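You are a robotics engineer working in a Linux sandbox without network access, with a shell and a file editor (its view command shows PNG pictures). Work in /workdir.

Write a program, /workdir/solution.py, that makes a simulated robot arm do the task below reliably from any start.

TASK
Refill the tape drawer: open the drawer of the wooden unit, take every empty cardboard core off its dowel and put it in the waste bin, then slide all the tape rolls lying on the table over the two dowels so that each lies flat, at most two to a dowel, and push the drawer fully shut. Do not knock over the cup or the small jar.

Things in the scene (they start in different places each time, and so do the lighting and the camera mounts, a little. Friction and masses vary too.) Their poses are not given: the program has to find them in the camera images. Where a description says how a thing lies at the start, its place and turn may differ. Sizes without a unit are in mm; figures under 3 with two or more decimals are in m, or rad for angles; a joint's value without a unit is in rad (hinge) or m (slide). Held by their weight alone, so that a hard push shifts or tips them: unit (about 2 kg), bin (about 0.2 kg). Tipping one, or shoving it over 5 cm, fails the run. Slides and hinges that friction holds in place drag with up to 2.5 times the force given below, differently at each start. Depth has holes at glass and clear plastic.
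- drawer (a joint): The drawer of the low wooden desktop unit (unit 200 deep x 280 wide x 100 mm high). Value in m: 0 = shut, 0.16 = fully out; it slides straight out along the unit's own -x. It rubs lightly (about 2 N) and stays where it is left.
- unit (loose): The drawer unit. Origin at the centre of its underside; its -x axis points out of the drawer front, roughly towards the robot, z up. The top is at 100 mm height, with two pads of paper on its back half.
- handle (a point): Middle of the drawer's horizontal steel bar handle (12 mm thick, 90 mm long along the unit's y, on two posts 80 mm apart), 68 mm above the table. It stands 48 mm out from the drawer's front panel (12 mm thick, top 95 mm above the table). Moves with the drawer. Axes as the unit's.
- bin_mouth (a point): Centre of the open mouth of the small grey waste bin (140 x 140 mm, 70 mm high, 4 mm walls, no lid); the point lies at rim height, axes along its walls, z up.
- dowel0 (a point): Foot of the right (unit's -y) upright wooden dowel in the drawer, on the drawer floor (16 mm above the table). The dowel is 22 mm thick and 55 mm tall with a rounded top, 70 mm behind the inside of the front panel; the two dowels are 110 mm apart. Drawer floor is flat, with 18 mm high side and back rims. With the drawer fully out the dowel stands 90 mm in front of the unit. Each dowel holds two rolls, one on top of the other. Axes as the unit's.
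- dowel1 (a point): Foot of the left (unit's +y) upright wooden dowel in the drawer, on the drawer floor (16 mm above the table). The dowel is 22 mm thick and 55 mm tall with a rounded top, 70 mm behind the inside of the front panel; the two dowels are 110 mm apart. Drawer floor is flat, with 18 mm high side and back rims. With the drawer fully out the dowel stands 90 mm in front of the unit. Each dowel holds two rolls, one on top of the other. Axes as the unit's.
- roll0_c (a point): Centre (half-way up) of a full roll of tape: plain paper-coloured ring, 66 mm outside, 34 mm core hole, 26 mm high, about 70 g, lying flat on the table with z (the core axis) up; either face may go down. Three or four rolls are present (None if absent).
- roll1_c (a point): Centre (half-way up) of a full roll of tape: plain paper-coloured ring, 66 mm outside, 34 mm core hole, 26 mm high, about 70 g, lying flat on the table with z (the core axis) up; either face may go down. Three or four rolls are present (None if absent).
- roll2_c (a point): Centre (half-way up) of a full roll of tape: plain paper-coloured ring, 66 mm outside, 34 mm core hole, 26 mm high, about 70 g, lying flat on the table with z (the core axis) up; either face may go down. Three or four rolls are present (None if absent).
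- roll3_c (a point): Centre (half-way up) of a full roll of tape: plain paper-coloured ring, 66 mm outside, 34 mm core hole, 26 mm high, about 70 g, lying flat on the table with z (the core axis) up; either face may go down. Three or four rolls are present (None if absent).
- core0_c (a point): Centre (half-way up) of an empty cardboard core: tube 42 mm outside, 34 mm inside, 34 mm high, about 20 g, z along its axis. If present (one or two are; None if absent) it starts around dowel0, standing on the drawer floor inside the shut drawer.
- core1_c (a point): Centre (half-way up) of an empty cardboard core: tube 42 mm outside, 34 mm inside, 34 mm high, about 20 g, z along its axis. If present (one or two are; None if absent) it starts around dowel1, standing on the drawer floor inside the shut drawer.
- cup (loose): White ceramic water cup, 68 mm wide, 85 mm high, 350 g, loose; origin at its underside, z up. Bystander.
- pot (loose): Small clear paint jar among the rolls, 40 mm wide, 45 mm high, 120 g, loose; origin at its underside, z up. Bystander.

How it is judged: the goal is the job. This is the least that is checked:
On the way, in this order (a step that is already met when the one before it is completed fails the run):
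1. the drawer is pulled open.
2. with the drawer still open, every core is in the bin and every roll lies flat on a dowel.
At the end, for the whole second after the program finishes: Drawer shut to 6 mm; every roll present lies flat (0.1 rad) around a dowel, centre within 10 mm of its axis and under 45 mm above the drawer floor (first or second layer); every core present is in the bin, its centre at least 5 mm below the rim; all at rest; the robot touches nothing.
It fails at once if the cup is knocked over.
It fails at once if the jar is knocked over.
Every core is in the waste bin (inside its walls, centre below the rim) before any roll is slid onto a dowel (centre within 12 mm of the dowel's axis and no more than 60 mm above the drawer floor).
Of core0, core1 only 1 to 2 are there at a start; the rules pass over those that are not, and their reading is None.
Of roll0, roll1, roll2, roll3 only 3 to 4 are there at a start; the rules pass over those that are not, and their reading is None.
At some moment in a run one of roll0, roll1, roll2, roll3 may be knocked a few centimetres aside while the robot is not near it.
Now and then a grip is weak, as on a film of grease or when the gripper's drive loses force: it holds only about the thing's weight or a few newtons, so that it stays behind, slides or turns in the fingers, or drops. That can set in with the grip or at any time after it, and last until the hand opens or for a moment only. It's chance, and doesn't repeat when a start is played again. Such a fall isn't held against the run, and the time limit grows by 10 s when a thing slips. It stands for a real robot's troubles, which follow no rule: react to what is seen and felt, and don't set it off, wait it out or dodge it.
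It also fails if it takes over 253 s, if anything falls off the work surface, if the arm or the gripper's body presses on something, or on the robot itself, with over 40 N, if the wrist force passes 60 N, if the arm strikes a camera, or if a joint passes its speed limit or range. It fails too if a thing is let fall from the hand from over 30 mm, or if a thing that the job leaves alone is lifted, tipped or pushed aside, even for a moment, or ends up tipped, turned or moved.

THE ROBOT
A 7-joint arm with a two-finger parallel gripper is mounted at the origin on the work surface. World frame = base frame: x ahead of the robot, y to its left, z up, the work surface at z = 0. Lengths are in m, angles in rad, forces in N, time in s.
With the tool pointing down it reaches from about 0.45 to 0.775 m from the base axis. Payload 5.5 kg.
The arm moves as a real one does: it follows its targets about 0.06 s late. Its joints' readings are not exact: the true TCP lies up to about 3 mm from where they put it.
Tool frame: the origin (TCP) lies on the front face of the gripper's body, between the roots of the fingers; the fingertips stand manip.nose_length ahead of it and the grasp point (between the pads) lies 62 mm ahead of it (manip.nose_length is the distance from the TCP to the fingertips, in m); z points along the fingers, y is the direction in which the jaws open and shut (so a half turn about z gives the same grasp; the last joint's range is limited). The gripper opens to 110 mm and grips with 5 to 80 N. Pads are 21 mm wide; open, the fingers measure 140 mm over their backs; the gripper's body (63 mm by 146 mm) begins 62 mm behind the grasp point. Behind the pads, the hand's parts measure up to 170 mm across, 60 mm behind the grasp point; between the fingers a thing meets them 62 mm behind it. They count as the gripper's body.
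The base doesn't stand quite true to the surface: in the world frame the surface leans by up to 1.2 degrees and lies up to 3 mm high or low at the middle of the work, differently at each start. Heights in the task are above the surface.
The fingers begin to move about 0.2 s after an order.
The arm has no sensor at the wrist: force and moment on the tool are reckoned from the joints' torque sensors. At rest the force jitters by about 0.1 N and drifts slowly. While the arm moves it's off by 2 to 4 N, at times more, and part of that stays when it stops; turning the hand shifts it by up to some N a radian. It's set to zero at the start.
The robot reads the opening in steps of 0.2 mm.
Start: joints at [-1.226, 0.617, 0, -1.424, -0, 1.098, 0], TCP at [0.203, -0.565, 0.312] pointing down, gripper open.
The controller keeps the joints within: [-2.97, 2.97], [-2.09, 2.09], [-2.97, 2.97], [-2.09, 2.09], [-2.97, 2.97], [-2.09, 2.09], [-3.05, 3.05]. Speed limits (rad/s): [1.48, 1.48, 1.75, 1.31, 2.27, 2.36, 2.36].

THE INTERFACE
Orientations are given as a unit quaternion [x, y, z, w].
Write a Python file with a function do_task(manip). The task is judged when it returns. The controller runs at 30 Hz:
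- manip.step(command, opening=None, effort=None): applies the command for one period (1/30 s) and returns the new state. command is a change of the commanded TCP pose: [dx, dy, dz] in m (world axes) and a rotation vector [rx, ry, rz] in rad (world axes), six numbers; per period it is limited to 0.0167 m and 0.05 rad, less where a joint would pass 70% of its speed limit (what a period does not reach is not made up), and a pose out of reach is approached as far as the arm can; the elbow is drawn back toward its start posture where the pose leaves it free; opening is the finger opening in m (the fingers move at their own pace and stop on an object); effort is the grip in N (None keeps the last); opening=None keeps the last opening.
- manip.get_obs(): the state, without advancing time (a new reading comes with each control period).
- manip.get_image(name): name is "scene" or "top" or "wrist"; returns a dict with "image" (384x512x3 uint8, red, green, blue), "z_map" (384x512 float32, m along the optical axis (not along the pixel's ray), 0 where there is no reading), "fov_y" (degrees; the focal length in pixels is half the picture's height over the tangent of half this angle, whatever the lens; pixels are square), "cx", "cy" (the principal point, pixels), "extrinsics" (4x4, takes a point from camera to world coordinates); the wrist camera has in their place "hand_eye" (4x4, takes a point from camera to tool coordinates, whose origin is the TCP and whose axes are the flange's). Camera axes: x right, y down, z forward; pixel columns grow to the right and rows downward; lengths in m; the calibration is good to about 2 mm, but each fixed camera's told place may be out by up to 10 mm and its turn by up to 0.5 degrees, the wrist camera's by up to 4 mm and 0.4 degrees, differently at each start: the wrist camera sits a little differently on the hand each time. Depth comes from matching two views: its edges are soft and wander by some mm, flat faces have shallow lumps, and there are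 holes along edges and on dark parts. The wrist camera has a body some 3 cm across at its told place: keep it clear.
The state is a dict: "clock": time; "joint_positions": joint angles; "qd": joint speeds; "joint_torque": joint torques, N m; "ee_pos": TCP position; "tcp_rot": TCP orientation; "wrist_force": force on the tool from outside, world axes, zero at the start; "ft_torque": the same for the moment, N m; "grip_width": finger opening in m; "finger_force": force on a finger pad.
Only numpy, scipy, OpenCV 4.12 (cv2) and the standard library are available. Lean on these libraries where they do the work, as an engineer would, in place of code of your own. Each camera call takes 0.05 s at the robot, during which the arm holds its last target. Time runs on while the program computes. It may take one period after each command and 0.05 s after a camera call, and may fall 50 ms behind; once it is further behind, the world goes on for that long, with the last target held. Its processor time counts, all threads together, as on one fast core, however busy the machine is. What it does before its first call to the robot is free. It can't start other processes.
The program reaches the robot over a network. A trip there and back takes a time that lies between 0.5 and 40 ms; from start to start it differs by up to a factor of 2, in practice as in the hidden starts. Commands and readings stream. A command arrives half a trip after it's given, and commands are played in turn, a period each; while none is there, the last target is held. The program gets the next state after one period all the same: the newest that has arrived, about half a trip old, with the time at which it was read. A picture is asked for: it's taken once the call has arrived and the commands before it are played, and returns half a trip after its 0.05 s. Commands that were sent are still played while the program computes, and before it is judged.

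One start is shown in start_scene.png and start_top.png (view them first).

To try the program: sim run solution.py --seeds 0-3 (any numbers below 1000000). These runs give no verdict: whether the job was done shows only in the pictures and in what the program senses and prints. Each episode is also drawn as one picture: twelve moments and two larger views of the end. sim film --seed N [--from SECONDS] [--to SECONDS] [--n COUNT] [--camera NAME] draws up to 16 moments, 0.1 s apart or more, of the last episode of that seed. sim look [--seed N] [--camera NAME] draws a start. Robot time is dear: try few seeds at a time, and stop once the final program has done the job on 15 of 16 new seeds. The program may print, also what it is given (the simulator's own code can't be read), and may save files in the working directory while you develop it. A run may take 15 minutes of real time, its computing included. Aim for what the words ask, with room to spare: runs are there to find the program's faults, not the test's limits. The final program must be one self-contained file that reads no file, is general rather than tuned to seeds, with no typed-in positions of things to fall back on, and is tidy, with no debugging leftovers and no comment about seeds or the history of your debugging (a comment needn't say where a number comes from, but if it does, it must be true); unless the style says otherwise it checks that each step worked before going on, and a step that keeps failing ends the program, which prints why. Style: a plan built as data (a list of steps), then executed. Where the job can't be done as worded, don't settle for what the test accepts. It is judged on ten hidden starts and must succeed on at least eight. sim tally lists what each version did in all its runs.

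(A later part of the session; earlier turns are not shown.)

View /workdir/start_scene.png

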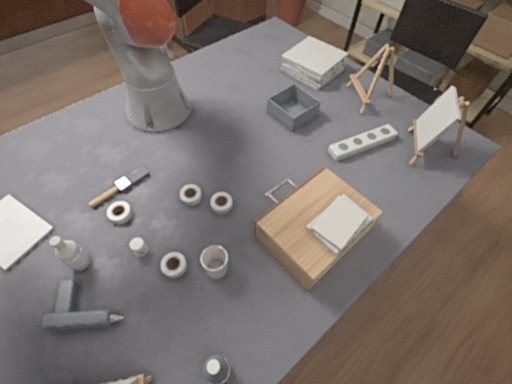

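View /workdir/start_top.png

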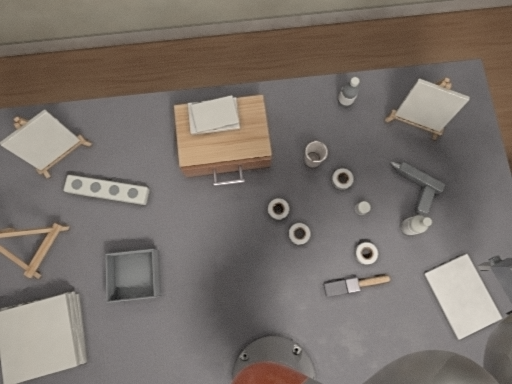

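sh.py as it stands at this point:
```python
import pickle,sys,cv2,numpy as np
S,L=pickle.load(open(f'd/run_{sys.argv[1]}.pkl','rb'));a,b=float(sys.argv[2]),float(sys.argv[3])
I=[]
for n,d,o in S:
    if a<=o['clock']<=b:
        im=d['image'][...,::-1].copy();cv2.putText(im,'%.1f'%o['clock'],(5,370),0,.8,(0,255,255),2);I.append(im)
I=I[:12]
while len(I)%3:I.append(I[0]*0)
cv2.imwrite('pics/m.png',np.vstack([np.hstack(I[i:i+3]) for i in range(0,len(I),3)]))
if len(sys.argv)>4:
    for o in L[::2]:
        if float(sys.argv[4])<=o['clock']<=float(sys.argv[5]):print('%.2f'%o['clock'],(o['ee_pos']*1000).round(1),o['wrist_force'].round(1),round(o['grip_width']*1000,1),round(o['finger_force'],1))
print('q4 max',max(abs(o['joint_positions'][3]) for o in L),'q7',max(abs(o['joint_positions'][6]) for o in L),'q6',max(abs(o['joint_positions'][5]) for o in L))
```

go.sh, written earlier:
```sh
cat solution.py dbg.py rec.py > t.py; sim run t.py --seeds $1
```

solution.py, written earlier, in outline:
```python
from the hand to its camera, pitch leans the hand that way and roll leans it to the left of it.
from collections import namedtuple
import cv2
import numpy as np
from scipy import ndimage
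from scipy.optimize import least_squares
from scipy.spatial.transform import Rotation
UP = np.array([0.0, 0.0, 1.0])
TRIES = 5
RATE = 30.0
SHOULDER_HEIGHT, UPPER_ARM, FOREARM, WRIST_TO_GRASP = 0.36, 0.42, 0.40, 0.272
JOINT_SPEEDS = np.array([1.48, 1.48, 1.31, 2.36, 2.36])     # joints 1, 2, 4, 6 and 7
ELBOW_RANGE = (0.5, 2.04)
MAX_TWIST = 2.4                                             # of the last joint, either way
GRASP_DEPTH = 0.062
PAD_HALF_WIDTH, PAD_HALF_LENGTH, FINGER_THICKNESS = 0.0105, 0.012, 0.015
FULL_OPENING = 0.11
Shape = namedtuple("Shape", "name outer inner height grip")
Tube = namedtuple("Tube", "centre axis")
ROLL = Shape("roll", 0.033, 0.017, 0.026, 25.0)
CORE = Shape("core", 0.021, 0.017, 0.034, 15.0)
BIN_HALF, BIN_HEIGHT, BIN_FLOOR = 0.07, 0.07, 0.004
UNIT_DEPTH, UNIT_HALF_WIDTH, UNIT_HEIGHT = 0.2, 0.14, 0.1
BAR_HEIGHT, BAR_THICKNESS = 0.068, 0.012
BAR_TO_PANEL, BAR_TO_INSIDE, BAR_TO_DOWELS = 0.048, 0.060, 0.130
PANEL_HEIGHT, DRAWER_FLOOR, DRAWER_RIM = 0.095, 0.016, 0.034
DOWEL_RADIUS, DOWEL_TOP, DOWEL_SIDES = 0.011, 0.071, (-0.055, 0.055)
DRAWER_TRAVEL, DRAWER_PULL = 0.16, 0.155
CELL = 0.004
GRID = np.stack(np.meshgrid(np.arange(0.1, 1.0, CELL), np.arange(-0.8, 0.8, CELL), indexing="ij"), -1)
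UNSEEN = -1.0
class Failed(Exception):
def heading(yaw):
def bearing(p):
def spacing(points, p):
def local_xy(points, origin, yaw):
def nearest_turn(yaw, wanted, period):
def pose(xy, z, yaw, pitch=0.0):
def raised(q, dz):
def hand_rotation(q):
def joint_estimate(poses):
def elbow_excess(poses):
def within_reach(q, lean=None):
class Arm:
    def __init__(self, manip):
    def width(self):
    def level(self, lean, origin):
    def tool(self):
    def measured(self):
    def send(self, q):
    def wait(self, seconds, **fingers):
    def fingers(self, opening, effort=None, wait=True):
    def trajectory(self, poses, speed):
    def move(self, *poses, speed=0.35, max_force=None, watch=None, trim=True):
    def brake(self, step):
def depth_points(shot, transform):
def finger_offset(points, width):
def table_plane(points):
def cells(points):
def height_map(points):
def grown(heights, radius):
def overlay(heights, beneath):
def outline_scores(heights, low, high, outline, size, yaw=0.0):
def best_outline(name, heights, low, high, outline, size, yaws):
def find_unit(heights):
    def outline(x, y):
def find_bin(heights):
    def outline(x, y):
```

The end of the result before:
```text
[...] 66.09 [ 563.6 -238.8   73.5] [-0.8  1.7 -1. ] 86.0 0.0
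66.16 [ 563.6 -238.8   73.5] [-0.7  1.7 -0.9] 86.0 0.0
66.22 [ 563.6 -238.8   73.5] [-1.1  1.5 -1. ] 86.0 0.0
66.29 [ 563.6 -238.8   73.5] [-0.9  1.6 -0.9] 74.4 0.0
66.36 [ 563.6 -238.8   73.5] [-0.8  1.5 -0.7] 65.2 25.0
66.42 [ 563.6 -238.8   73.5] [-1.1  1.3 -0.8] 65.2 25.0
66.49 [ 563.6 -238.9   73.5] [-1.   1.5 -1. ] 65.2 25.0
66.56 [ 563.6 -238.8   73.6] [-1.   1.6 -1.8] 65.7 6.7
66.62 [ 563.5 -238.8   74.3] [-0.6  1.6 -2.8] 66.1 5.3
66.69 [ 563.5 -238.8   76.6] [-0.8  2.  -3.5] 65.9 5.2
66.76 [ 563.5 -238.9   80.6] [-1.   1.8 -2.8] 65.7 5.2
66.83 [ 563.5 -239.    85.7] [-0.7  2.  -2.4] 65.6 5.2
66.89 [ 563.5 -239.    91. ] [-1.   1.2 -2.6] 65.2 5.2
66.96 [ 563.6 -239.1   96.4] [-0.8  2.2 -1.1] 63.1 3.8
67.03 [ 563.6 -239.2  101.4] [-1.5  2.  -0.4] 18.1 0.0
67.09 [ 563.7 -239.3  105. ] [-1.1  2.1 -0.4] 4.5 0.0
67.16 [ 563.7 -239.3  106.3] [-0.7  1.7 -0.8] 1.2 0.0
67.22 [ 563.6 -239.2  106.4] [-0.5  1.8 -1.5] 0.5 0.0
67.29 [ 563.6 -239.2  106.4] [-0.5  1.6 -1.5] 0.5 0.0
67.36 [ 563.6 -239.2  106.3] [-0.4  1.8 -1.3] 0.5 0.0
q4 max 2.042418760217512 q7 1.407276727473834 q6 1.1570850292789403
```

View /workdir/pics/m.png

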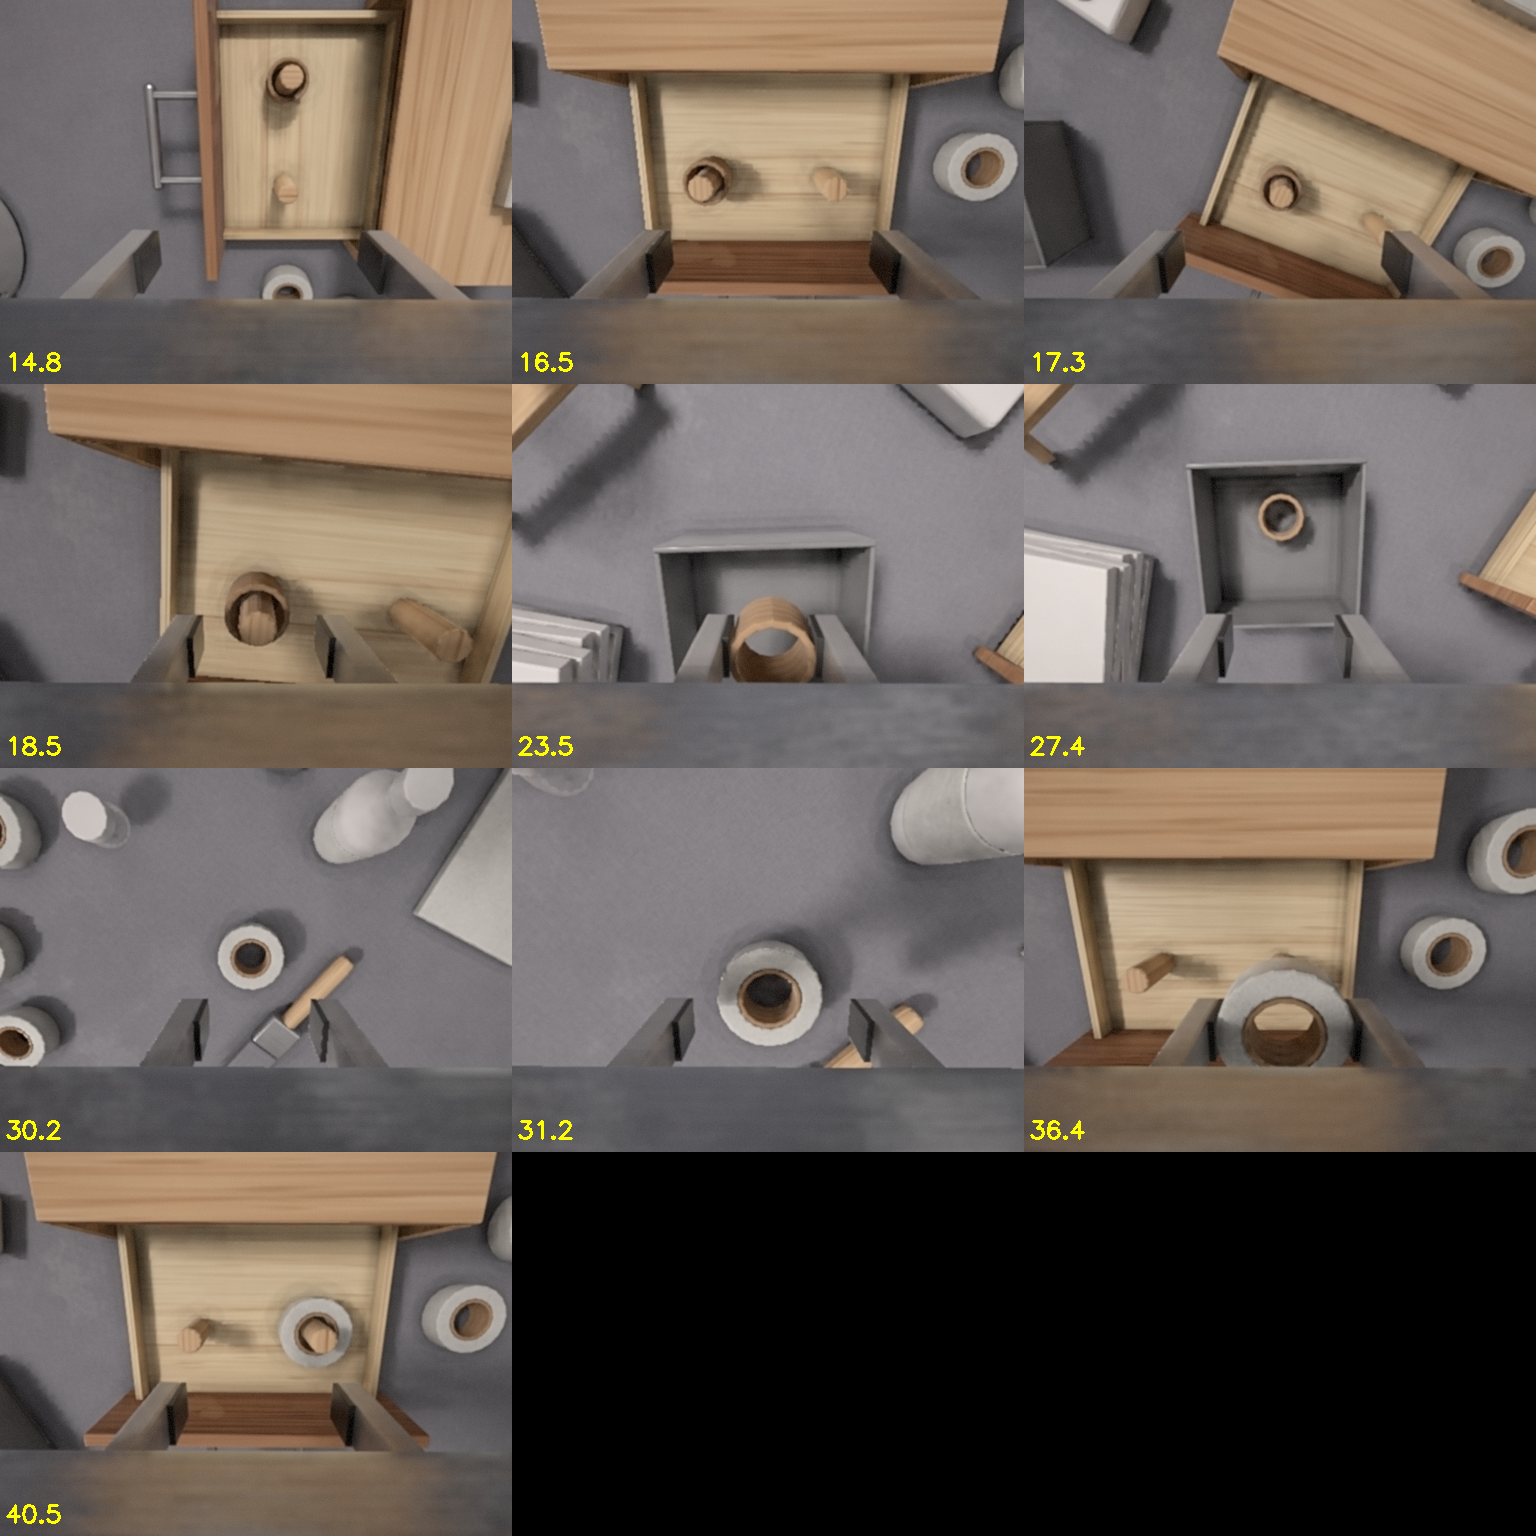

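```bash
cd /workdir; cat > v.py <<'E'
import pickle
from solution import *
S,L=pickle.load(open('d/run_973333.pkl','rb'))
n,d,o=S[0];p,v=depth_points(d,d['hand_eye']);off=finger_offset(p[v],o['grip_width'])
out=[]
for n,d,o in S:
    if 16.3<o['clock']<16.7 or 18.3<o['clock']<18.7 or 61.4<o['clock']<61.9:
        p,v=depth_points(d,d['hand_eye']);p=p[v]-off;p=p[p[:,2]>.085];P=Rotation.from_quat(o['tcp_rot']).apply(p)+o['ee_pos']
        if not out: l,og=table_plane(P[P[:,2]<.011])
        P=l.inv().apply(P-og);x,y=local_xy(P,(.466,.0997),-.072);z=P[:,2]
        im=np.zeros((450,1500,3),'u1');im[::50]=60;im[:,::50]=60
        for m,c in((abs(x)<.003,(255,255,255)),(abs(x-.05)<.003,(0,255,0))):
            m=m&(abs(y)<.149)&(z>-.005)&(z<.079);im[(400-z[m]*5000).astype(int),(750+y[m]*5000).astype(int)]=c
        out.append(im)
    if 23.3<o['clock']<23.7:
        p,v=depth_points(d,d['hand_eye']);p=p[v]-off;p=p[(p[:,2]>.02)&(p[:,2]<.1)&(abs(p[:,1])<.04)&(abs(p[:,0])<.04)]
        im=np.zeros((450,1500,3),'u1');im[::50]=60;im[:,::50]=60
        m=abs(p[:,1])<.003;im[(p[m,2]*5000-100).astype(int),(250+p[m,0]*5000).astype(int)]=255
        im[(200+p[:,0]*5000).astype(int),(750+p[:,1]*5000).astype(int)]=255;out.append(im)
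cv2.imwrite('pics/m.png',np.vstack(out))
E
python3 v.py
```

View /workdir/pics/m.png

```bash
cd /workdir; sh go.sh 5,0,12 || true
```

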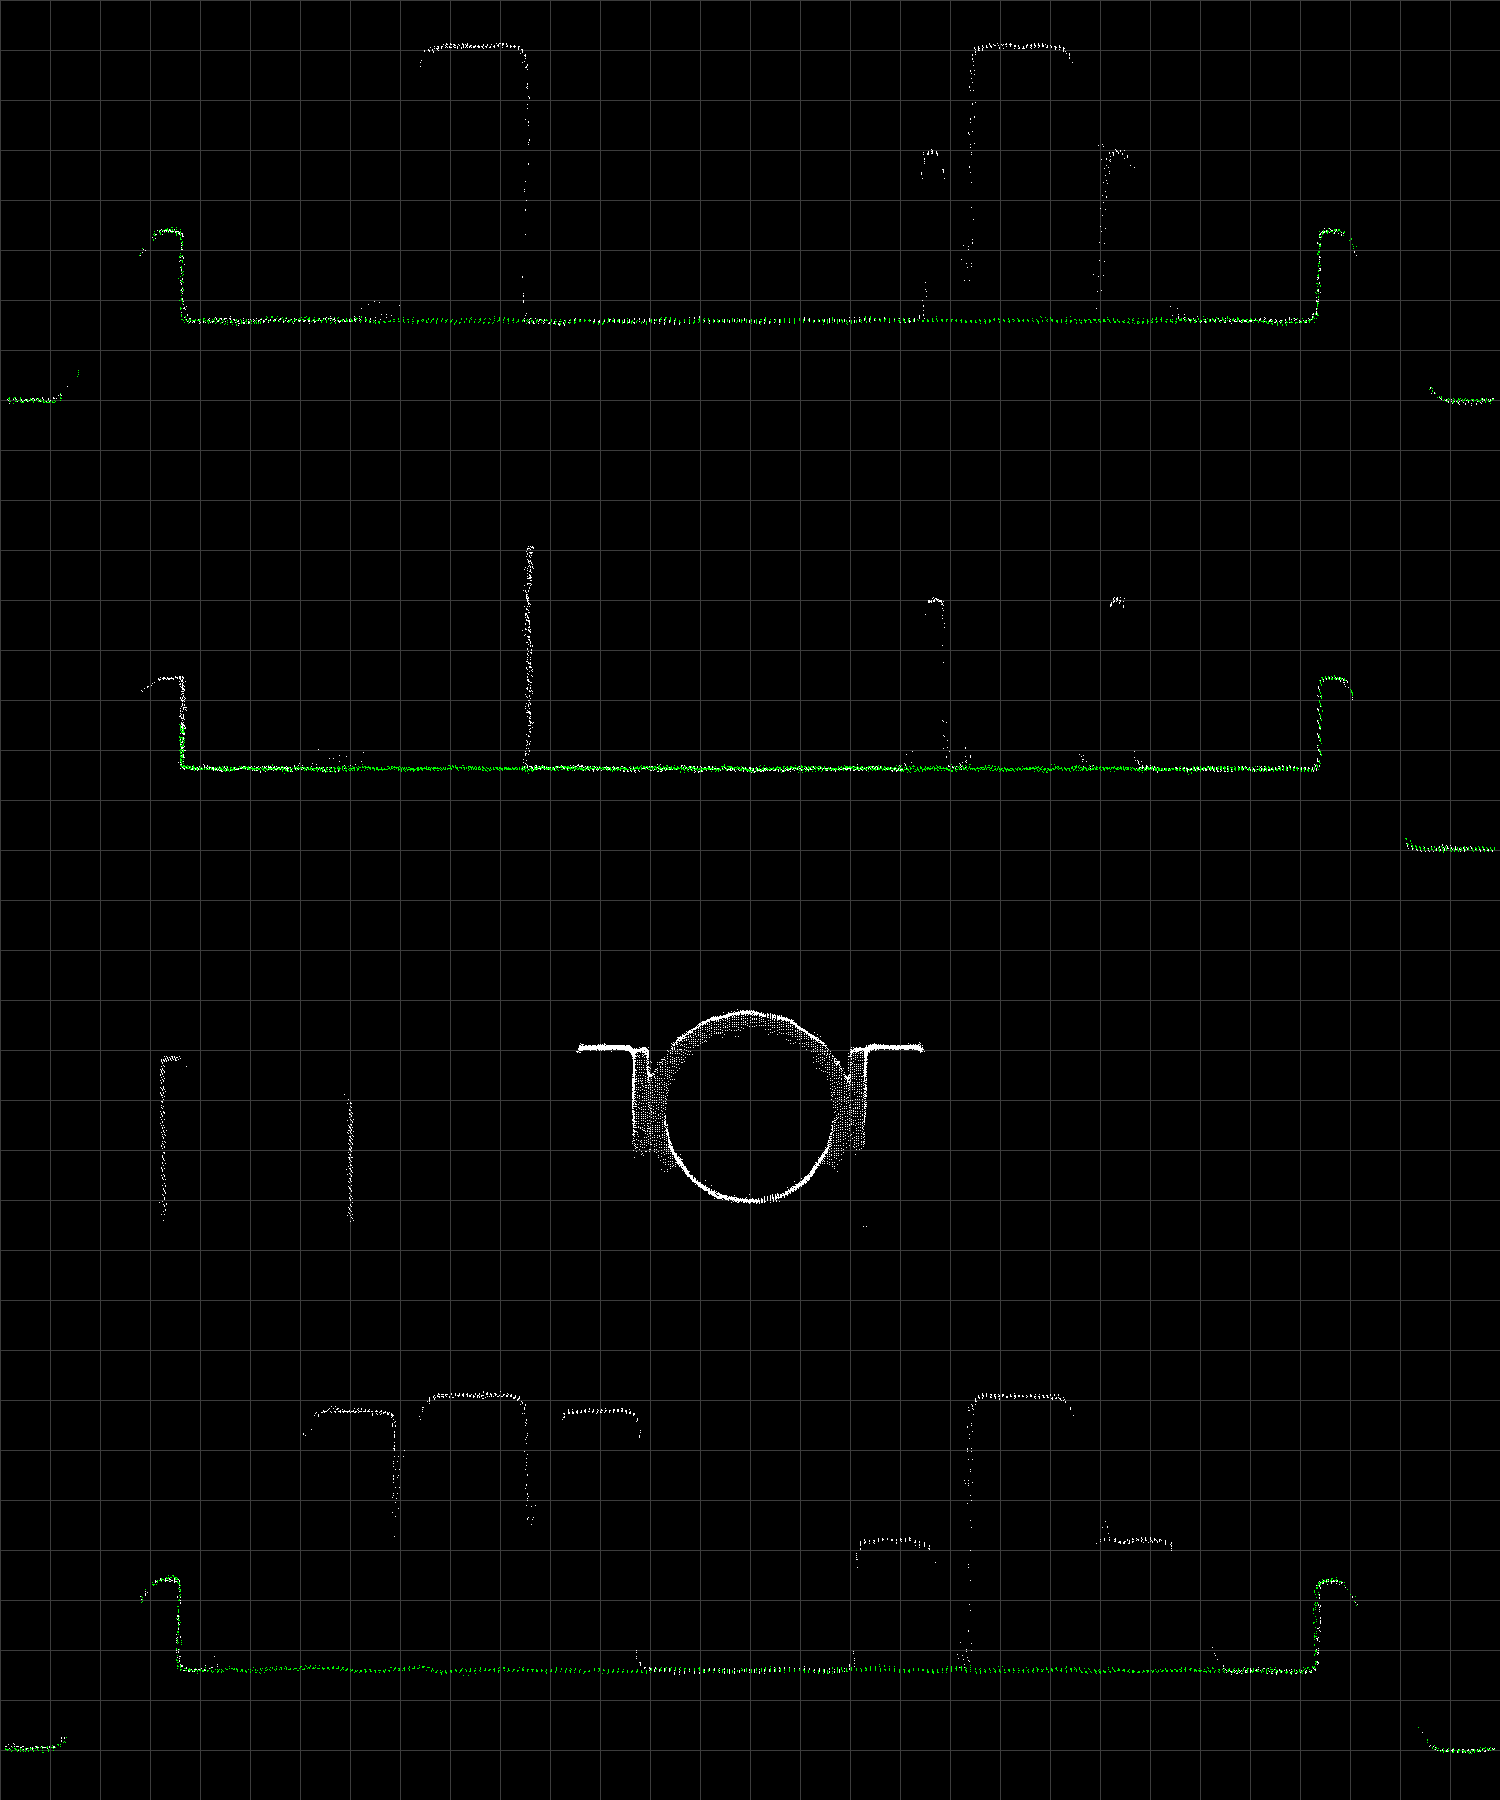

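```text
seed 5: ran (20.48 s, 0.53 s of it while the program computed)
  peaks (forces smoothed over 0.04 s; joint_speed as a share of its limit): {'wrist_N': 19.76, 'joint_speed': 0.62}
  printed:
       0.0 s  survey the table
         .   5.7 survey ([-2.0999999046325684, -1.5, -0.0], [[420.0, -280.0, 13.0], [524.0, -192.0, 13.0], [612.0, -56.0, 13.0]], [320.0, 356.0, 0.0])
       5.7 s  open the drawer
         .   7.6 measure_drawer ([601.2, 231.7], -34.2, 0.1)
      15.3 s    the front of the drawer unit is not to be seen
      15.3 s  find the dowels and cores
      17.0 s    a dowel is not to be seen
      17.0 s  find the dowels and cores
      17.5 s    a dowel is not to be seen
      17.5 s  find the dowels and cores
      18.1 s    a dowel is not to be seen
      18.1 s  find the dowels and cores
      18.6 s    a dowel is not to be seen
      18.6 s  find the dowels and cores
      19.1 s    a dowel is not to be seen
    Stopped: could not find the dowels and cores in 5 tries: a dowel is not to be seen.
    saved d/run_991302.pkl
seed 0: ran (108.65 s, 1.15 s of it while the program computed)
  peaks (forces smoothed over 0.04 s; joint_speed as a share of its limit): {'wrist_N': 19.22, 'joint_speed': 0.61}
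  printed:
       0.0 s  survey the table
         .   5.3 survey ([2.700000047683716, -2.0, -2.799999952316284], [[408.0, -180.0, 13.0], [476.0, -280.0, 13.0], [568.0, -36.0, 13.0], [608.0, -204.0, 13.0]], [352.0, 444.0, 0.0])
       5.3 s  clear the drawer's path
         .   7.4 locate ([570.3, -34.5, 12.8], 4.5)
            grasp [570.3, -34.5, 16.8, 339.6, 0.0, 0.0] 0.08600000000000001 gap 27.0
         .  13.3 in_hand ([-0.4, 0.0, 4.0], -5.0, 65.1)
      17.4 s  open the drawer
         .  19.2 measure_drawer ([617.7, 82.9], -85.3, 0.2)
         .  27.1 measure_drawer ([616.4, 82.5], -78.3, 154.5)
      27.1 s  find the dowels and cores
         .  28.8 inspect_drawer ([[587.6, 31.5, 72.6], [596.4, 140.4, 73.3]], [0, 0], [[588.2, 31.9, 32.1], [596.8, 141.5, 32.5]])
      28.8 s  bin core 1
         .  29.4 locate ([588.0, 31.9, 32.2], 14.2)
            grasp [588.0, 31.9, 36.2, 54.2, 0.0, 0.0] 0.062 gap 13.4
         .  36.2 in_hand ([3.4, 0.2, 3.6], 2.6, 41.5)
      40.1 s  bin core 2
         .  41.9 locate ([597.4, 140.8, 32.4], 20.6)
            grasp [597.4, 140.8, 36.4, 231.5, 0.0, 0.0] 0.062 gap 12.1
         .  48.5 in_hand ([3.4, 0.1, 3.8], 3.0, 41.3)
      52.3 s  stow roll 1
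         .  53.6 locate ([379.2, 203.2, 11.8], 5.2)
            grasp [379.2, 203.2, 15.8, 292.0, 0.0, 0.0] 0.08600000000000001 gap 25.7
         .  59.1 in_hand ([-0.5, 0.2, 4.1], -7.0, 65.1)
         .  63.3 inspect_drawer ([[587.6, 31.5, 72.7], [596.6, 140.1, 73.3]], [1, 0], [])
      63.3 s  stow roll 2
         .  64.9 locate ([337.0, -167.3, 12.4], 9.0)
            grasp [337.0, -167.3, 19.4, -460.9, 175.0, 0.0] 0.08600000000000001 gap 51.8
         .  71.8 in_hand ([-1.5, 0.2, 7.0], 168.7, 64.6)
         .  76.3 inspect_drawer ([[587.9, 31.1, 72.8], [596.8, 140.2, 73.3]], [1, 1], [])
      76.3 s  stow roll 3
         .  77.8 locate ([474.4, -276.7, 12.8], 3.2)
            grasp [474.4, -276.7, 16.8, -528.1, 0.0, 0.0] 0.08600000000000001 gap 25.8
         .  83.5 in_hand ([-0.4, 0.3, 4.2], -2.1, 64.2)
         .  87.0 inspect_drawer ([[587.9, 31.1, 72.8], [596.5, 140.2, 73.3]], [2, 1], [])
      87.0 s  stow roll 4
         .  88.2 locate ([607.5, -201.1, 13.3], 5.7)
            grasp [607.5, -201.1, 17.3, -219.7, 0.0, 0.0] 0.08600000000000001 gap 22.9
         .  94.1 in_hand ([-0.5, 0.3, 4.1], -6.0, 65.1)
         .  97.6 inspect_drawer ([[587.9, 31.1, 72.8], [596.6, 140.1, 73.4]], [2, 2], [])
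      97.6 s  shut the drawer
         .  99.3 measure_drawer ([616.7, 82.2], -77.8, 154.5)
         . 107.2 measure_drawer ([617.1, 83.2], -90.2, 0.9)
    Done: 2 core(s) in the bin, rolls on the dowels [2, 2], drawer 0.9 mm from shut.
    saved d/run_095235.pkl
seed 12: ran (75.3 s, 0.87 s of it while the program computed)
  peaks (forces smoothed over 0.04 s; joint_speed as a share of its limit): {'wrist_N': 19.42, 'joint_speed': 0.64}
  printed:
       0.0 s  survey the table
         .   4.9 survey ([-0.6000000238418579, -0.4000000059604645, -4.300000190734863], [[532.0, -380.0, 13.0], [340.0, -392.0, 13.0], [564.0, -252.0, 13.0]], [400.0, 312.0, 0.0])
       4.9 s  open the drawer
         .   6.6 measure_drawer ([532.3, 94.8], -56.2, -0.1)
         .  14.4 measure_drawer ([531.4, 93.5], -56.9, 154.1)
      14.4 s  find the dowels and cores
         .  16.1 inspect_drawer ([[503.9, 42.1, 72.6], [509.4, 151.1, 72.8]], [0, 0], [[510.3, 152.4, 32.1]])
      16.1 s  bin core 1
         .  16.9 locate ([510.5, 151.4, 32.2], 16.3)
            grasp [510.5, 151.4, 36.2, -11.7, 0.0, 0.0] 0.062 gap 10.6
         .  22.4 in_hand ([3.0, 0.1, 4.4], 6.9, 41.0)
      26.5 s  stow roll 1
         .  29.0 locate ([534.0, -380.2, 13.0], 6.9)
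            grasp [534.0, -380.2, 17.0, -618.8, 0.0, 0.0] 0.08600000000000001 gap 23.9
         .  35.2 in_hand ([-0.3, 0.0, 3.8], -5.0, 65.1)
         .  39.4 inspect_drawer ([[503.8, 42.0, 73.0], [509.8, 151.0, 72.9]], [1, 0], [])
      39.4 s  stow roll 2
         .  41.2 locate ([342.5, -389.5, 12.3], 9.6)
            grasp [342.5, -389.5, 16.3, -1449.5, 0.0, 0.0] 0.08600000000000001 gap 12.7
         .  48.8 in_hand ([-0.3, 0.1, 4.0], -3.0, 64.7)
         .  53.0 inspect_drawer ([[504.1, 41.8, 72.9], [509.8, 150.9, 72.8]], [1, 1], [])
      53.0 s  stow roll 3
         .  54.4 locate ([605.9, -241.9, 12.9], 8.6)
            grasp [605.9, -241.9, 18.9, -179.9, -250.0, 0.0] 0.078 gap 14.9
         .  60.5 in_hand ([1.0, 0.2, 6.0], -253.1, 65.1)
         .  64.3 inspect_drawer ([[504.1, 41.8, 72.9], [509.6, 150.9, 72.8]], [2, 1], [])
      64.3 s  shut the drawer
         .  66.0 measure_drawer ([531.6, 94.6], -50.7, 154.3)
         .  73.8 measure_drawer ([532.0, 94.5], -59.5, 0.5)
    Done: 1 core(s) in the bin, rolls on the dowels [2, 1], drawer 0.5 mm from shut.
    saved d/run_905087.pkl
seed 0 drawn, picture: /workdir/pics/film_26_0.png
seed 5 drawn, picture: /workdir/pics/film_26_5.png
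seed 12 drawn, picture: /workdir/pics/film_26_12.png
3 run
```

```bash
cd /workdir; python3 sh.py 991302 5 20 9 14.6; cat > pk.py <<'E'
import pickle,sys,numpy as np
for k in sys.argv[1:]:
    S,L=pickle.load(open(f'd/run_{k}.pkl','rb'));print(k);last=-9
    for i,o in enumerate(L):
        f=np.linalg.norm(o['wrist_force'])
        if f>7 and f>=max(np.linalg.norm(p['wrist_force']) for p in L[max(0,i-15):i+15]):print('  %.2f'%o['clock'],(o['ee_pos']*1000).round(1),o['wrist_force'].round(1),round(o['grip_width']*1000,1),round(o['finger_force'],1))
E
python3 pk.py 095235 905087 973333
```

View /workdir/pics/film_26_5.png

```text
9.06 [601.5 229.1 160.7] [ 0.8 -5.1  0.9] 28.1 0.0
9.12 [601.5 229.1 160.7] [ 0.9 -5.2  0.9] 28.1 0.0
9.19 [601.5 229.1 160.5] [ 1.1 -5.2  1.5] 28.1 0.0
9.26 [601.6 229.2 159.4] [ 1.1 -5.2  2.2] 28.1 0.0
9.32 [601.5 229.2 157.1] [ 1.3 -5.2  2.4] 28.1 0.0
9.39 [601.5 229.3 153.6] [ 0.7 -5.1  1.8] 28.1 0.0
9.46 [601.5 229.3 149.6] [ 0.9 -4.8  1.2] 28.1 0.0
9.53 [601.5 229.4 145.6] [ 1.1 -5.6  1.1] 28.1 0.0
9.59 [601.5 229.4 141.6] [ 0.9 -4.9  1.5] 28.1 0.0
9.66 [601.4 229.5 137.8] [ 1.4 -4.2  1. ] 28.1 0.0
9.72 [601.4 229.5 134.9] [ 1.7 -4.1  0.2] 28.1 0.0
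9.79 [601.4 229.5 133.3] [ 2.1 -4.1  0.6] 28.1 0.0
9.86 [601.4 229.5 132.8] [ 1.8 -4.1  1. ] 28.1 0.0
9.93 [601.4 229.6 132.7] [ 1.7 -4.   1.2] 28.1 0.0
9.99 [601.4 229.6 132.8] [ 1.7 -4.3  1.1] 28.1 0.0
10.06 [601.4 229.6 132.7] [ 1.7 -4.4  0.8] 28.1 0.0
10.12 [601.4 229.6 132.8] [ 1.7 -4.3  0.9] 28.1 0.0
10.19 [601.4 229.6 132.8] [ 1.8 -4.2  0.9] 28.1 0.0
10.26 [601.4 229.6 132.8] [ 1.8 -4.2  0.8] 16.4 0.0
10.32 [601.5 229.6 132.8] [ 2.6 -4.4  0.8] 11.6 15.0
10.39 [601.5 229.6 132.8] [ 2.3 -4.4  0.9] 11.6 15.0
10.46 [601.5 229.6 132.8] [ 2.3 -4.6  0.7] 11.6 15.0
10.53 [601.4 229.6 132.8] [ 4.5 -4.5 -0.4] 11.6 15.0
10.59 [600.8 229.6 132.8] [ 5.4 -4.2 -1.3] 11.6 15.0
10.66 [598.8 229.7 132.8] [ 6.  -4.4 -2.2] 11.6 15.0
10.72 [595.3 229.8 132.7] [ 6.1 -4.7 -2.3] 11.6 15.0
10.79 [590.8 229.9 132.7] [ 4.5 -3.5 -2.1] 11.6 15.0
10.86 [586.2 230.1 132.7] [ 4.3 -2.9 -2.7] 11.6 15.0
10.93 [581.5 230.3 132.8] [ 3.8 -3.2 -3.7] 11.6 15.0
10.99 [576.8 230.5 132.7] [ 4.7 -2.8 -4.7] 11.6 15.0
11.06 [572.1 230.7 132.7] [ 5.  -3.6 -4.5] 11.6 15.0
11.12 [567.5 230.8 132.8] [ 4.1 -3.4 -7.3] 11.6 15.0
11.19 [563.4 231.1 132.9] [ 13.3  -2.3 -10. ] 11.6 15.2
11.26 [558.6 231.1 132.9] [12.  -2.6 -9.6] 12.0 15.5
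11.32 [553.9 231.3 132.9] [ 13.7  -2.  -10.2] 12.3 15.8
11.39 [549.3 231.4 132.9] [ 13.2  -1.3 -10.4] 12.8 16.2
11.46 [544.7 231.6 132.9] [13.4 -1.8 -9.9] 13.4 16.6
11.53 [540.1 231.8 133. ] [ 13.5  -1.6 -10.7] 13.9 17.0
11.59 [535.4 231.9 133. ] [ 14.6  -1.1 -10.1] 14.6 17.5
11.66 [531.  232.  133.1] [ 17.8  -1.9 -10.2] 15.4 17.2
11.72 [526.3 232.2 133.1] [ 16.1  -2.7 -10.2] 16.1 18.3
11.79 [521.6 232.3 133.1] [ 15.   -4.6 -10.5] 16.9 19.0
11.86 [517.  232.4 133.1] [ 15.8  -4.3 -11. ] 17.8 20.2
11.93 [512.3 232.5 133.1] [ 16.8  -4.5 -11.2] 18.6 21.0
11.99 [507.7 232.6 133.1] [ 17.6  -4.8 -10.1] 19.4 22.9
12.06 [503.  232.8 133.1] [ 17.8  -6.  -11.1] 20.3 24.9
12.12 [498.4 232.9 133.1] [ 18.3  -6.9 -11.2] 20.9 26.7
12.19 [493.7 233.  133.1] [ 17.8  -6.8 -10.9] 21.7 27.9
12.26 [489.1 233.1 133.1] [ 17.6  -8.2 -10.5] 22.4 30.4
12.32 [483.6 233.2 132.9] [ 0.9 -8.2 -2.8] 22.4 23.8
12.39 [478.8 233.5 133. ] [ 3.2 -7.3 -4.1] 22.2 20.5
12.46 [474.2 233.7 133. ] [ 4.2 -7.1 -5.3] 21.9 18.3
12.53 [469.5 233.9 133. ] [ 3.2 -6.6 -5.1] 21.7 16.5
12.59 [464.8 234.1 133. ] [ 3.4 -6.4 -3.9] 21.6 15.4
12.66 [460.2 234.2 133. ] [ 3.5 -6.5 -4.4] 21.2 14.5
12.72 [455.6 234.4 133. ] [ 3.5 -5.8 -4.8] 21.1 13.6
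12.79 [451.4 234.6 133. ] [ 2.2 -4.9 -4.4] 20.9 12.9
12.86 [448.5 234.7 133. ] [ 2.1 -5.2 -5. ] 20.8 12.6
12.93 [447.  234.8 133.1] [ 3.2 -4.9 -5. ] 20.8 12.6
12.99 [446.6 234.8 133.1] [ 3.6 -5.  -4.6] 20.8 12.5
13.06 [446.6 234.8 133.1] [ 3.9 -5.  -4.8] 20.8 12.5
13.12 [446.6 234.8 133.1] [ 3.5 -4.8 -4.7] 20.8 12.5
13.19 [446.6 234.8 133.1] [ 3.7 -4.8 -4.7] 20.8 12.5
13.26 [446.6 234.8 133.1] [ 3.5 -4.9 -4.7] 20.8 12.5
13.32 [446.6 234.8 133.1] [ 2.1 -4.8  0.2] 22.6 0.1
13.39 [446.6 234.8 133.1] [ 1.7 -4.9  0.3] 25.2 0.0
13.46 [446.6 234.9 133.2] [ 1.9 -4.8  0.3] 25.7 0.0
13.53 [446.6 234.9 133.1] [ 1.7 -4.6  0.2] 25.9 0.0
13.59 [446.6 234.9 133.2] [ 1.8 -4.5  0.1] 26.1 0.0
13.66 [446.6 234.9 133.8] [ 2.  -4.6 -1.1] 26.1 0.0
13.72 [446.5 234.8 136.5] [ 1.2 -4.6 -2.8] 26.1 0.0
13.79 [446.5 234.6 142.5] [ 1.8 -4.2 -2.8] 26.1 0.0
13.86 [446.5 234.5 151.2] [ 1.8 -5.1 -1.5] 26.1 0.0
13.93 [446.6 234.4 161. ] [ 0.8 -4.5  0.1] 26.1 0.0
13.99 [446.7 234.3 171.1] [ 1.4 -5.   1.1] 26.1 0.0
14.06 [446.7 234.1 180.9] [ 1.2 -5.6  0.2] 26.1 0.0
14.12 [446.8 234.  189.5] [ 0.6 -4.5  0.9] 26.1 0.0
14.19 [446.9 233.9 195.2] [ 0.8 -4.5  1.3] 26.1 0.0
14.26 [446.8 233.9 197.7] [ 1.5 -4.3  0.1] 26.1 0.0
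14.32 [446.8 233.9 198.2] [ 1.5 -4.4 -0.9] 26.1 0.0
14.39 [446.7 233.9 198.2] [ 1.5 -4.3 -1.4] 26.1 0.0
14.46 [446.7 233.8 198.2] [ 1.4 -4.2 -1.2] 26.1 0.0
14.53 [446.8 233.7 198.2] [ 0.9 -4.  -1.4] 26.1 0.0
14.59 [447.9 233.  199.1] [-1.3 -2.2 -3.2] 26.1 0.0
q4 max 1.8486494625733823 q7 1.2265137664042658 q6 1.3612790052915609
095235
  2.48 [ 523.1 -144.1  362. ] [-7.7 -6.8 -1.6] 110.6 0.0
  3.48 [666.4  77.2 361.9] [-7.7 -3.4 -0.1] 110.6 0.0
  4.78 [420.6 328.6 333.6] [-7.2 -7.6 -0.3] 110.6 0.0
  5.34 [367.9 452.1 321.9] [-6.8 -8.1  0.2] 110.6 0.0
  6.24 [398.7 297.3 293.6] [-8.1 -4.5 -1.2] 110.6 0.0
  8.23 [571.4 -37.1 198.1] [-7.4 -4.7  2.4] 86.0 0.0
  9.06 [571.1 -36.1 119.6] [-8.  -4.4  1.1] 86.0 0.0
  9.89 [571.4 -35.8  79.5] [-7.2 -5.3  0.4] 86.0 0.0
  10.53 [571.4 -35.9  84.5] [-7.3 -4.2 -2.6] 65.1 25.0
  11.32 [571.4 -36.2 116.6] [-6.9 -4.4 -4.6] 65.1 25.0
  19.52 [641.4  30.8 266.6] [ -2.4 -12.7   4. ] 77.0 0.0
  20.36 [618.3  80.7 181.3] [ -4.9 -10.4  -0.5] 28.1 0.0
  21.06 [618.2  81.  154.9] [-4.6 -9.6  0.3] 28.1 0.0
  21.99 [618.1  81.2 134.1] [-5.  -8.5  0.6] 11.6 15.0
  24.06 [495.8  91.7 134.5] [ -0.9  -9.6 -10.7] 11.6 15.0
  26.43 [469.9  89.4 204.8] [-8.9 -7.8 -2.9] 29.1 0.0
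  29.78 [589.2  29.  235.8] [-7.2 -1.2  3.8] 98.4 0.0
  30.88 [591.8  30.1 129.8] [-6.7 -3.2  1.3] 61.9 0.0
  32.85 [593.   29.8 157. ] [-8.  -2.3 -0.2] 41.5 15.0
  34.45 [476.1 167.7 204.6] [-7.1 -4.3 -0.2] 41.5 15.0
  35.82 [385.1 416.7 182.7] [-8.4 -4.6 -0.3] 41.5 15.0
  36.74 [380.9 450.1 151.7] [-7.1 -3.7 -2.7] 41.5 15.0
  37.74 [380.8 450.4 126.6] [-7.2 -4.7  1.3] 41.5 15.0
  39.91 [328.7 434.7 227.7] [-8.8 -4.6  3.7] 55.9 0.0
  40.91 [373.1 301.  241.9] [-8.9 -4.5 -0.5] 55.9 0.0
  42.27 [598.3 138.3 238. ] [-7.  -4.2  3.3] 60.1 0.0
  43.73 [602.2 140.3 104. ] [-7.7 -2.4 -0.1] 61.9 0.0
  44.73 [602.2 140.2 110.8] [-7.5 -3.4 -2.4] 41.3 15.0
  45.80 [602.4 139.6 166.6] [-6.9 -4.1 -3. ] 41.3 15.0
  46.50 [524.5 175.  204.5] [-6.7 -4.5 -1. ] 41.3 15.0
  47.73 [361.5 341.4 182.4] [-7.9 -4.7 -0.6] 41.3 15.0
  49.53 [334.9 439.9 145.2] [-7.5 -3.8  1.3] 41.3 15.0
  51.70 [334.6 439.9 111.5] [-7.1 -4.6 -6.3] 55.9 0.0
  53.33 [379.6 210.4 217.3] [-6.6 -8.7 -1. ] 55.9 0.0
  54.06 [380.3 200.9 204.3] [-6.8 -4.   4.5] 85.5 0.0
  54.99 [379.9 201.9 118.1] [-7.7 -2.9 -0.1] 86.0 0.0
  57.26 [380.  201.9 125.1] [-8.  -3.4 -3.9] 65.1 25.0
  62.56 [586.8  30.  104.1] [-6.2 -1.6 -6.3] 80.0 0.0
  63.56 [581.4  67.7 224.1] [-6.9  3.8 -0.1] 80.0 0.0
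  64.59 [ 422.8 -181.3  224.5] [-8.1 -1.5 -0.5] 80.0 0.0
  65.60 [ 351.5 -176.2  212.5] [-5.3 -0.5  5.3] 86.0 0.0
  68.89 [ 355.  -174.8  126.3] [-8.8 -0.2  0.7] 64.6 25.0
  72.12 [599.2 137.5 203.7] [-6.8 -3.  -1.2] 64.6 25.0
  73.39 [607.3 137.2 154. ] [-6.8 -3.   0.2] 64.6 25.0
  74.22 [607.1 137.7 116.5] [-6.9 -2.2  0.7] 64.6 25.0
  75.53 [606.8 137.5 119.5] [-5.8 -1.5 -5.7] 80.0 0.0
  76.06 [582.2  90.4 211.9] [-8.  -4.  -0.3] 80.0 0.0
  77.62 [ 481.4 -277.8  223.2] [-7.7 -3.4 -1.3] 80.0 0.0
  81.45 [ 477.7 -277.5  121.6] [-7.1 -1.6 -1.9] 64.2 25.0
  83.72 [588.7  28.6 201.9] [-6.9 -2.   0.5] 64.2 25.0
  86.38 [587.7  29.2 130.4] [-5.6 -2.1 -5.5] 80.0 0.0
  88.64 [ 608.7 -204.7  215.6] [-6.2 -0.5  3.2] 85.5 0.0
  91.21 [ 608.9 -202.9   95.5] [-6.6 -1.6 -2.2] 65.1 25.0
  91.91 [ 608.7 -201.8  119.4] [-5.8 -3.6 -3.9] 65.1 25.0
  93.61 [595.7  91.1 203.2] [-6.9 -2.7 -2.2] 65.1 25.0
  94.43 [596.7 137.7 191.6] [-6.5 -2.6  1.4] 65.1 25.0
  95.30 [596.3 138.  159.3] [-6.9 -2.2 -0.2] 65.1 25.0
  97.37 [579.5  86.4 219.1] [-8.3 -4.   0.9] 80.0 0.0
  98.97 [558.2  37.3 269.9] [-5.1 -9.5 -1.1] 80.0 0.0
  99.73 [529.7  48.6 254.7] [ -2.3 -11.5   1.4] 36.2 0.0
  101.23 [463.3  92.2 159. ] [-4.4 -9.9  0.9] 28.1 0.0
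  104.93 [618.5  79.9 134.6] [ -8.6 -17.6  16.7] 11.6 15.1
  106.90 [632.1  36.  261.2] [ -3.5 -12.    2.9] 104.7 0.0
905087
  2.23 [ 466.4 -304.5  362. ] [-6.8 -3.9 -0.1] 110.6 0.0
  6.97 [549.8  58.4 258.1] [ 4.2 -1.9  5.4] 98.9 0.0
  10.27 [492.4  98.2 129.6] [ 4.2  1.6 -8.6] 11.6 15.0
  11.20 [427.3 101.9 128.9] [ 3.9 -1.  -9.5] 11.6 15.0
  71.32 [524.4  95.6 130.4] [-1.6 -6.7 18.2] 11.6 15.0
973333
  10.93 [427.6 100.5 131.1] [ 1.7  0.1 -9.6] 11.6 15.0
  27.73 [349.3 415.9 235. ] [-4.   6.4  0.7] 55.9 0.0
  39.83 [461.2  43.9 112.3] [-0.6  2.3 -6.7] 80.0 0.0
  51.38 [450.8  89.  221.2] [1.7 7.4 0.2] 80.0 0.0
  87.15 [396.2 102.7 130.9] [-6.6 -1.2  5.4] 11.6 15.0
  88.48 [483.2  96.5 131.3] [-4.5 -3.1  8.3] 11.6 15.0
  90.55 [494.1  87.2 208.1] [-2.7  5.2 -4.2] 37.5 0.0
```

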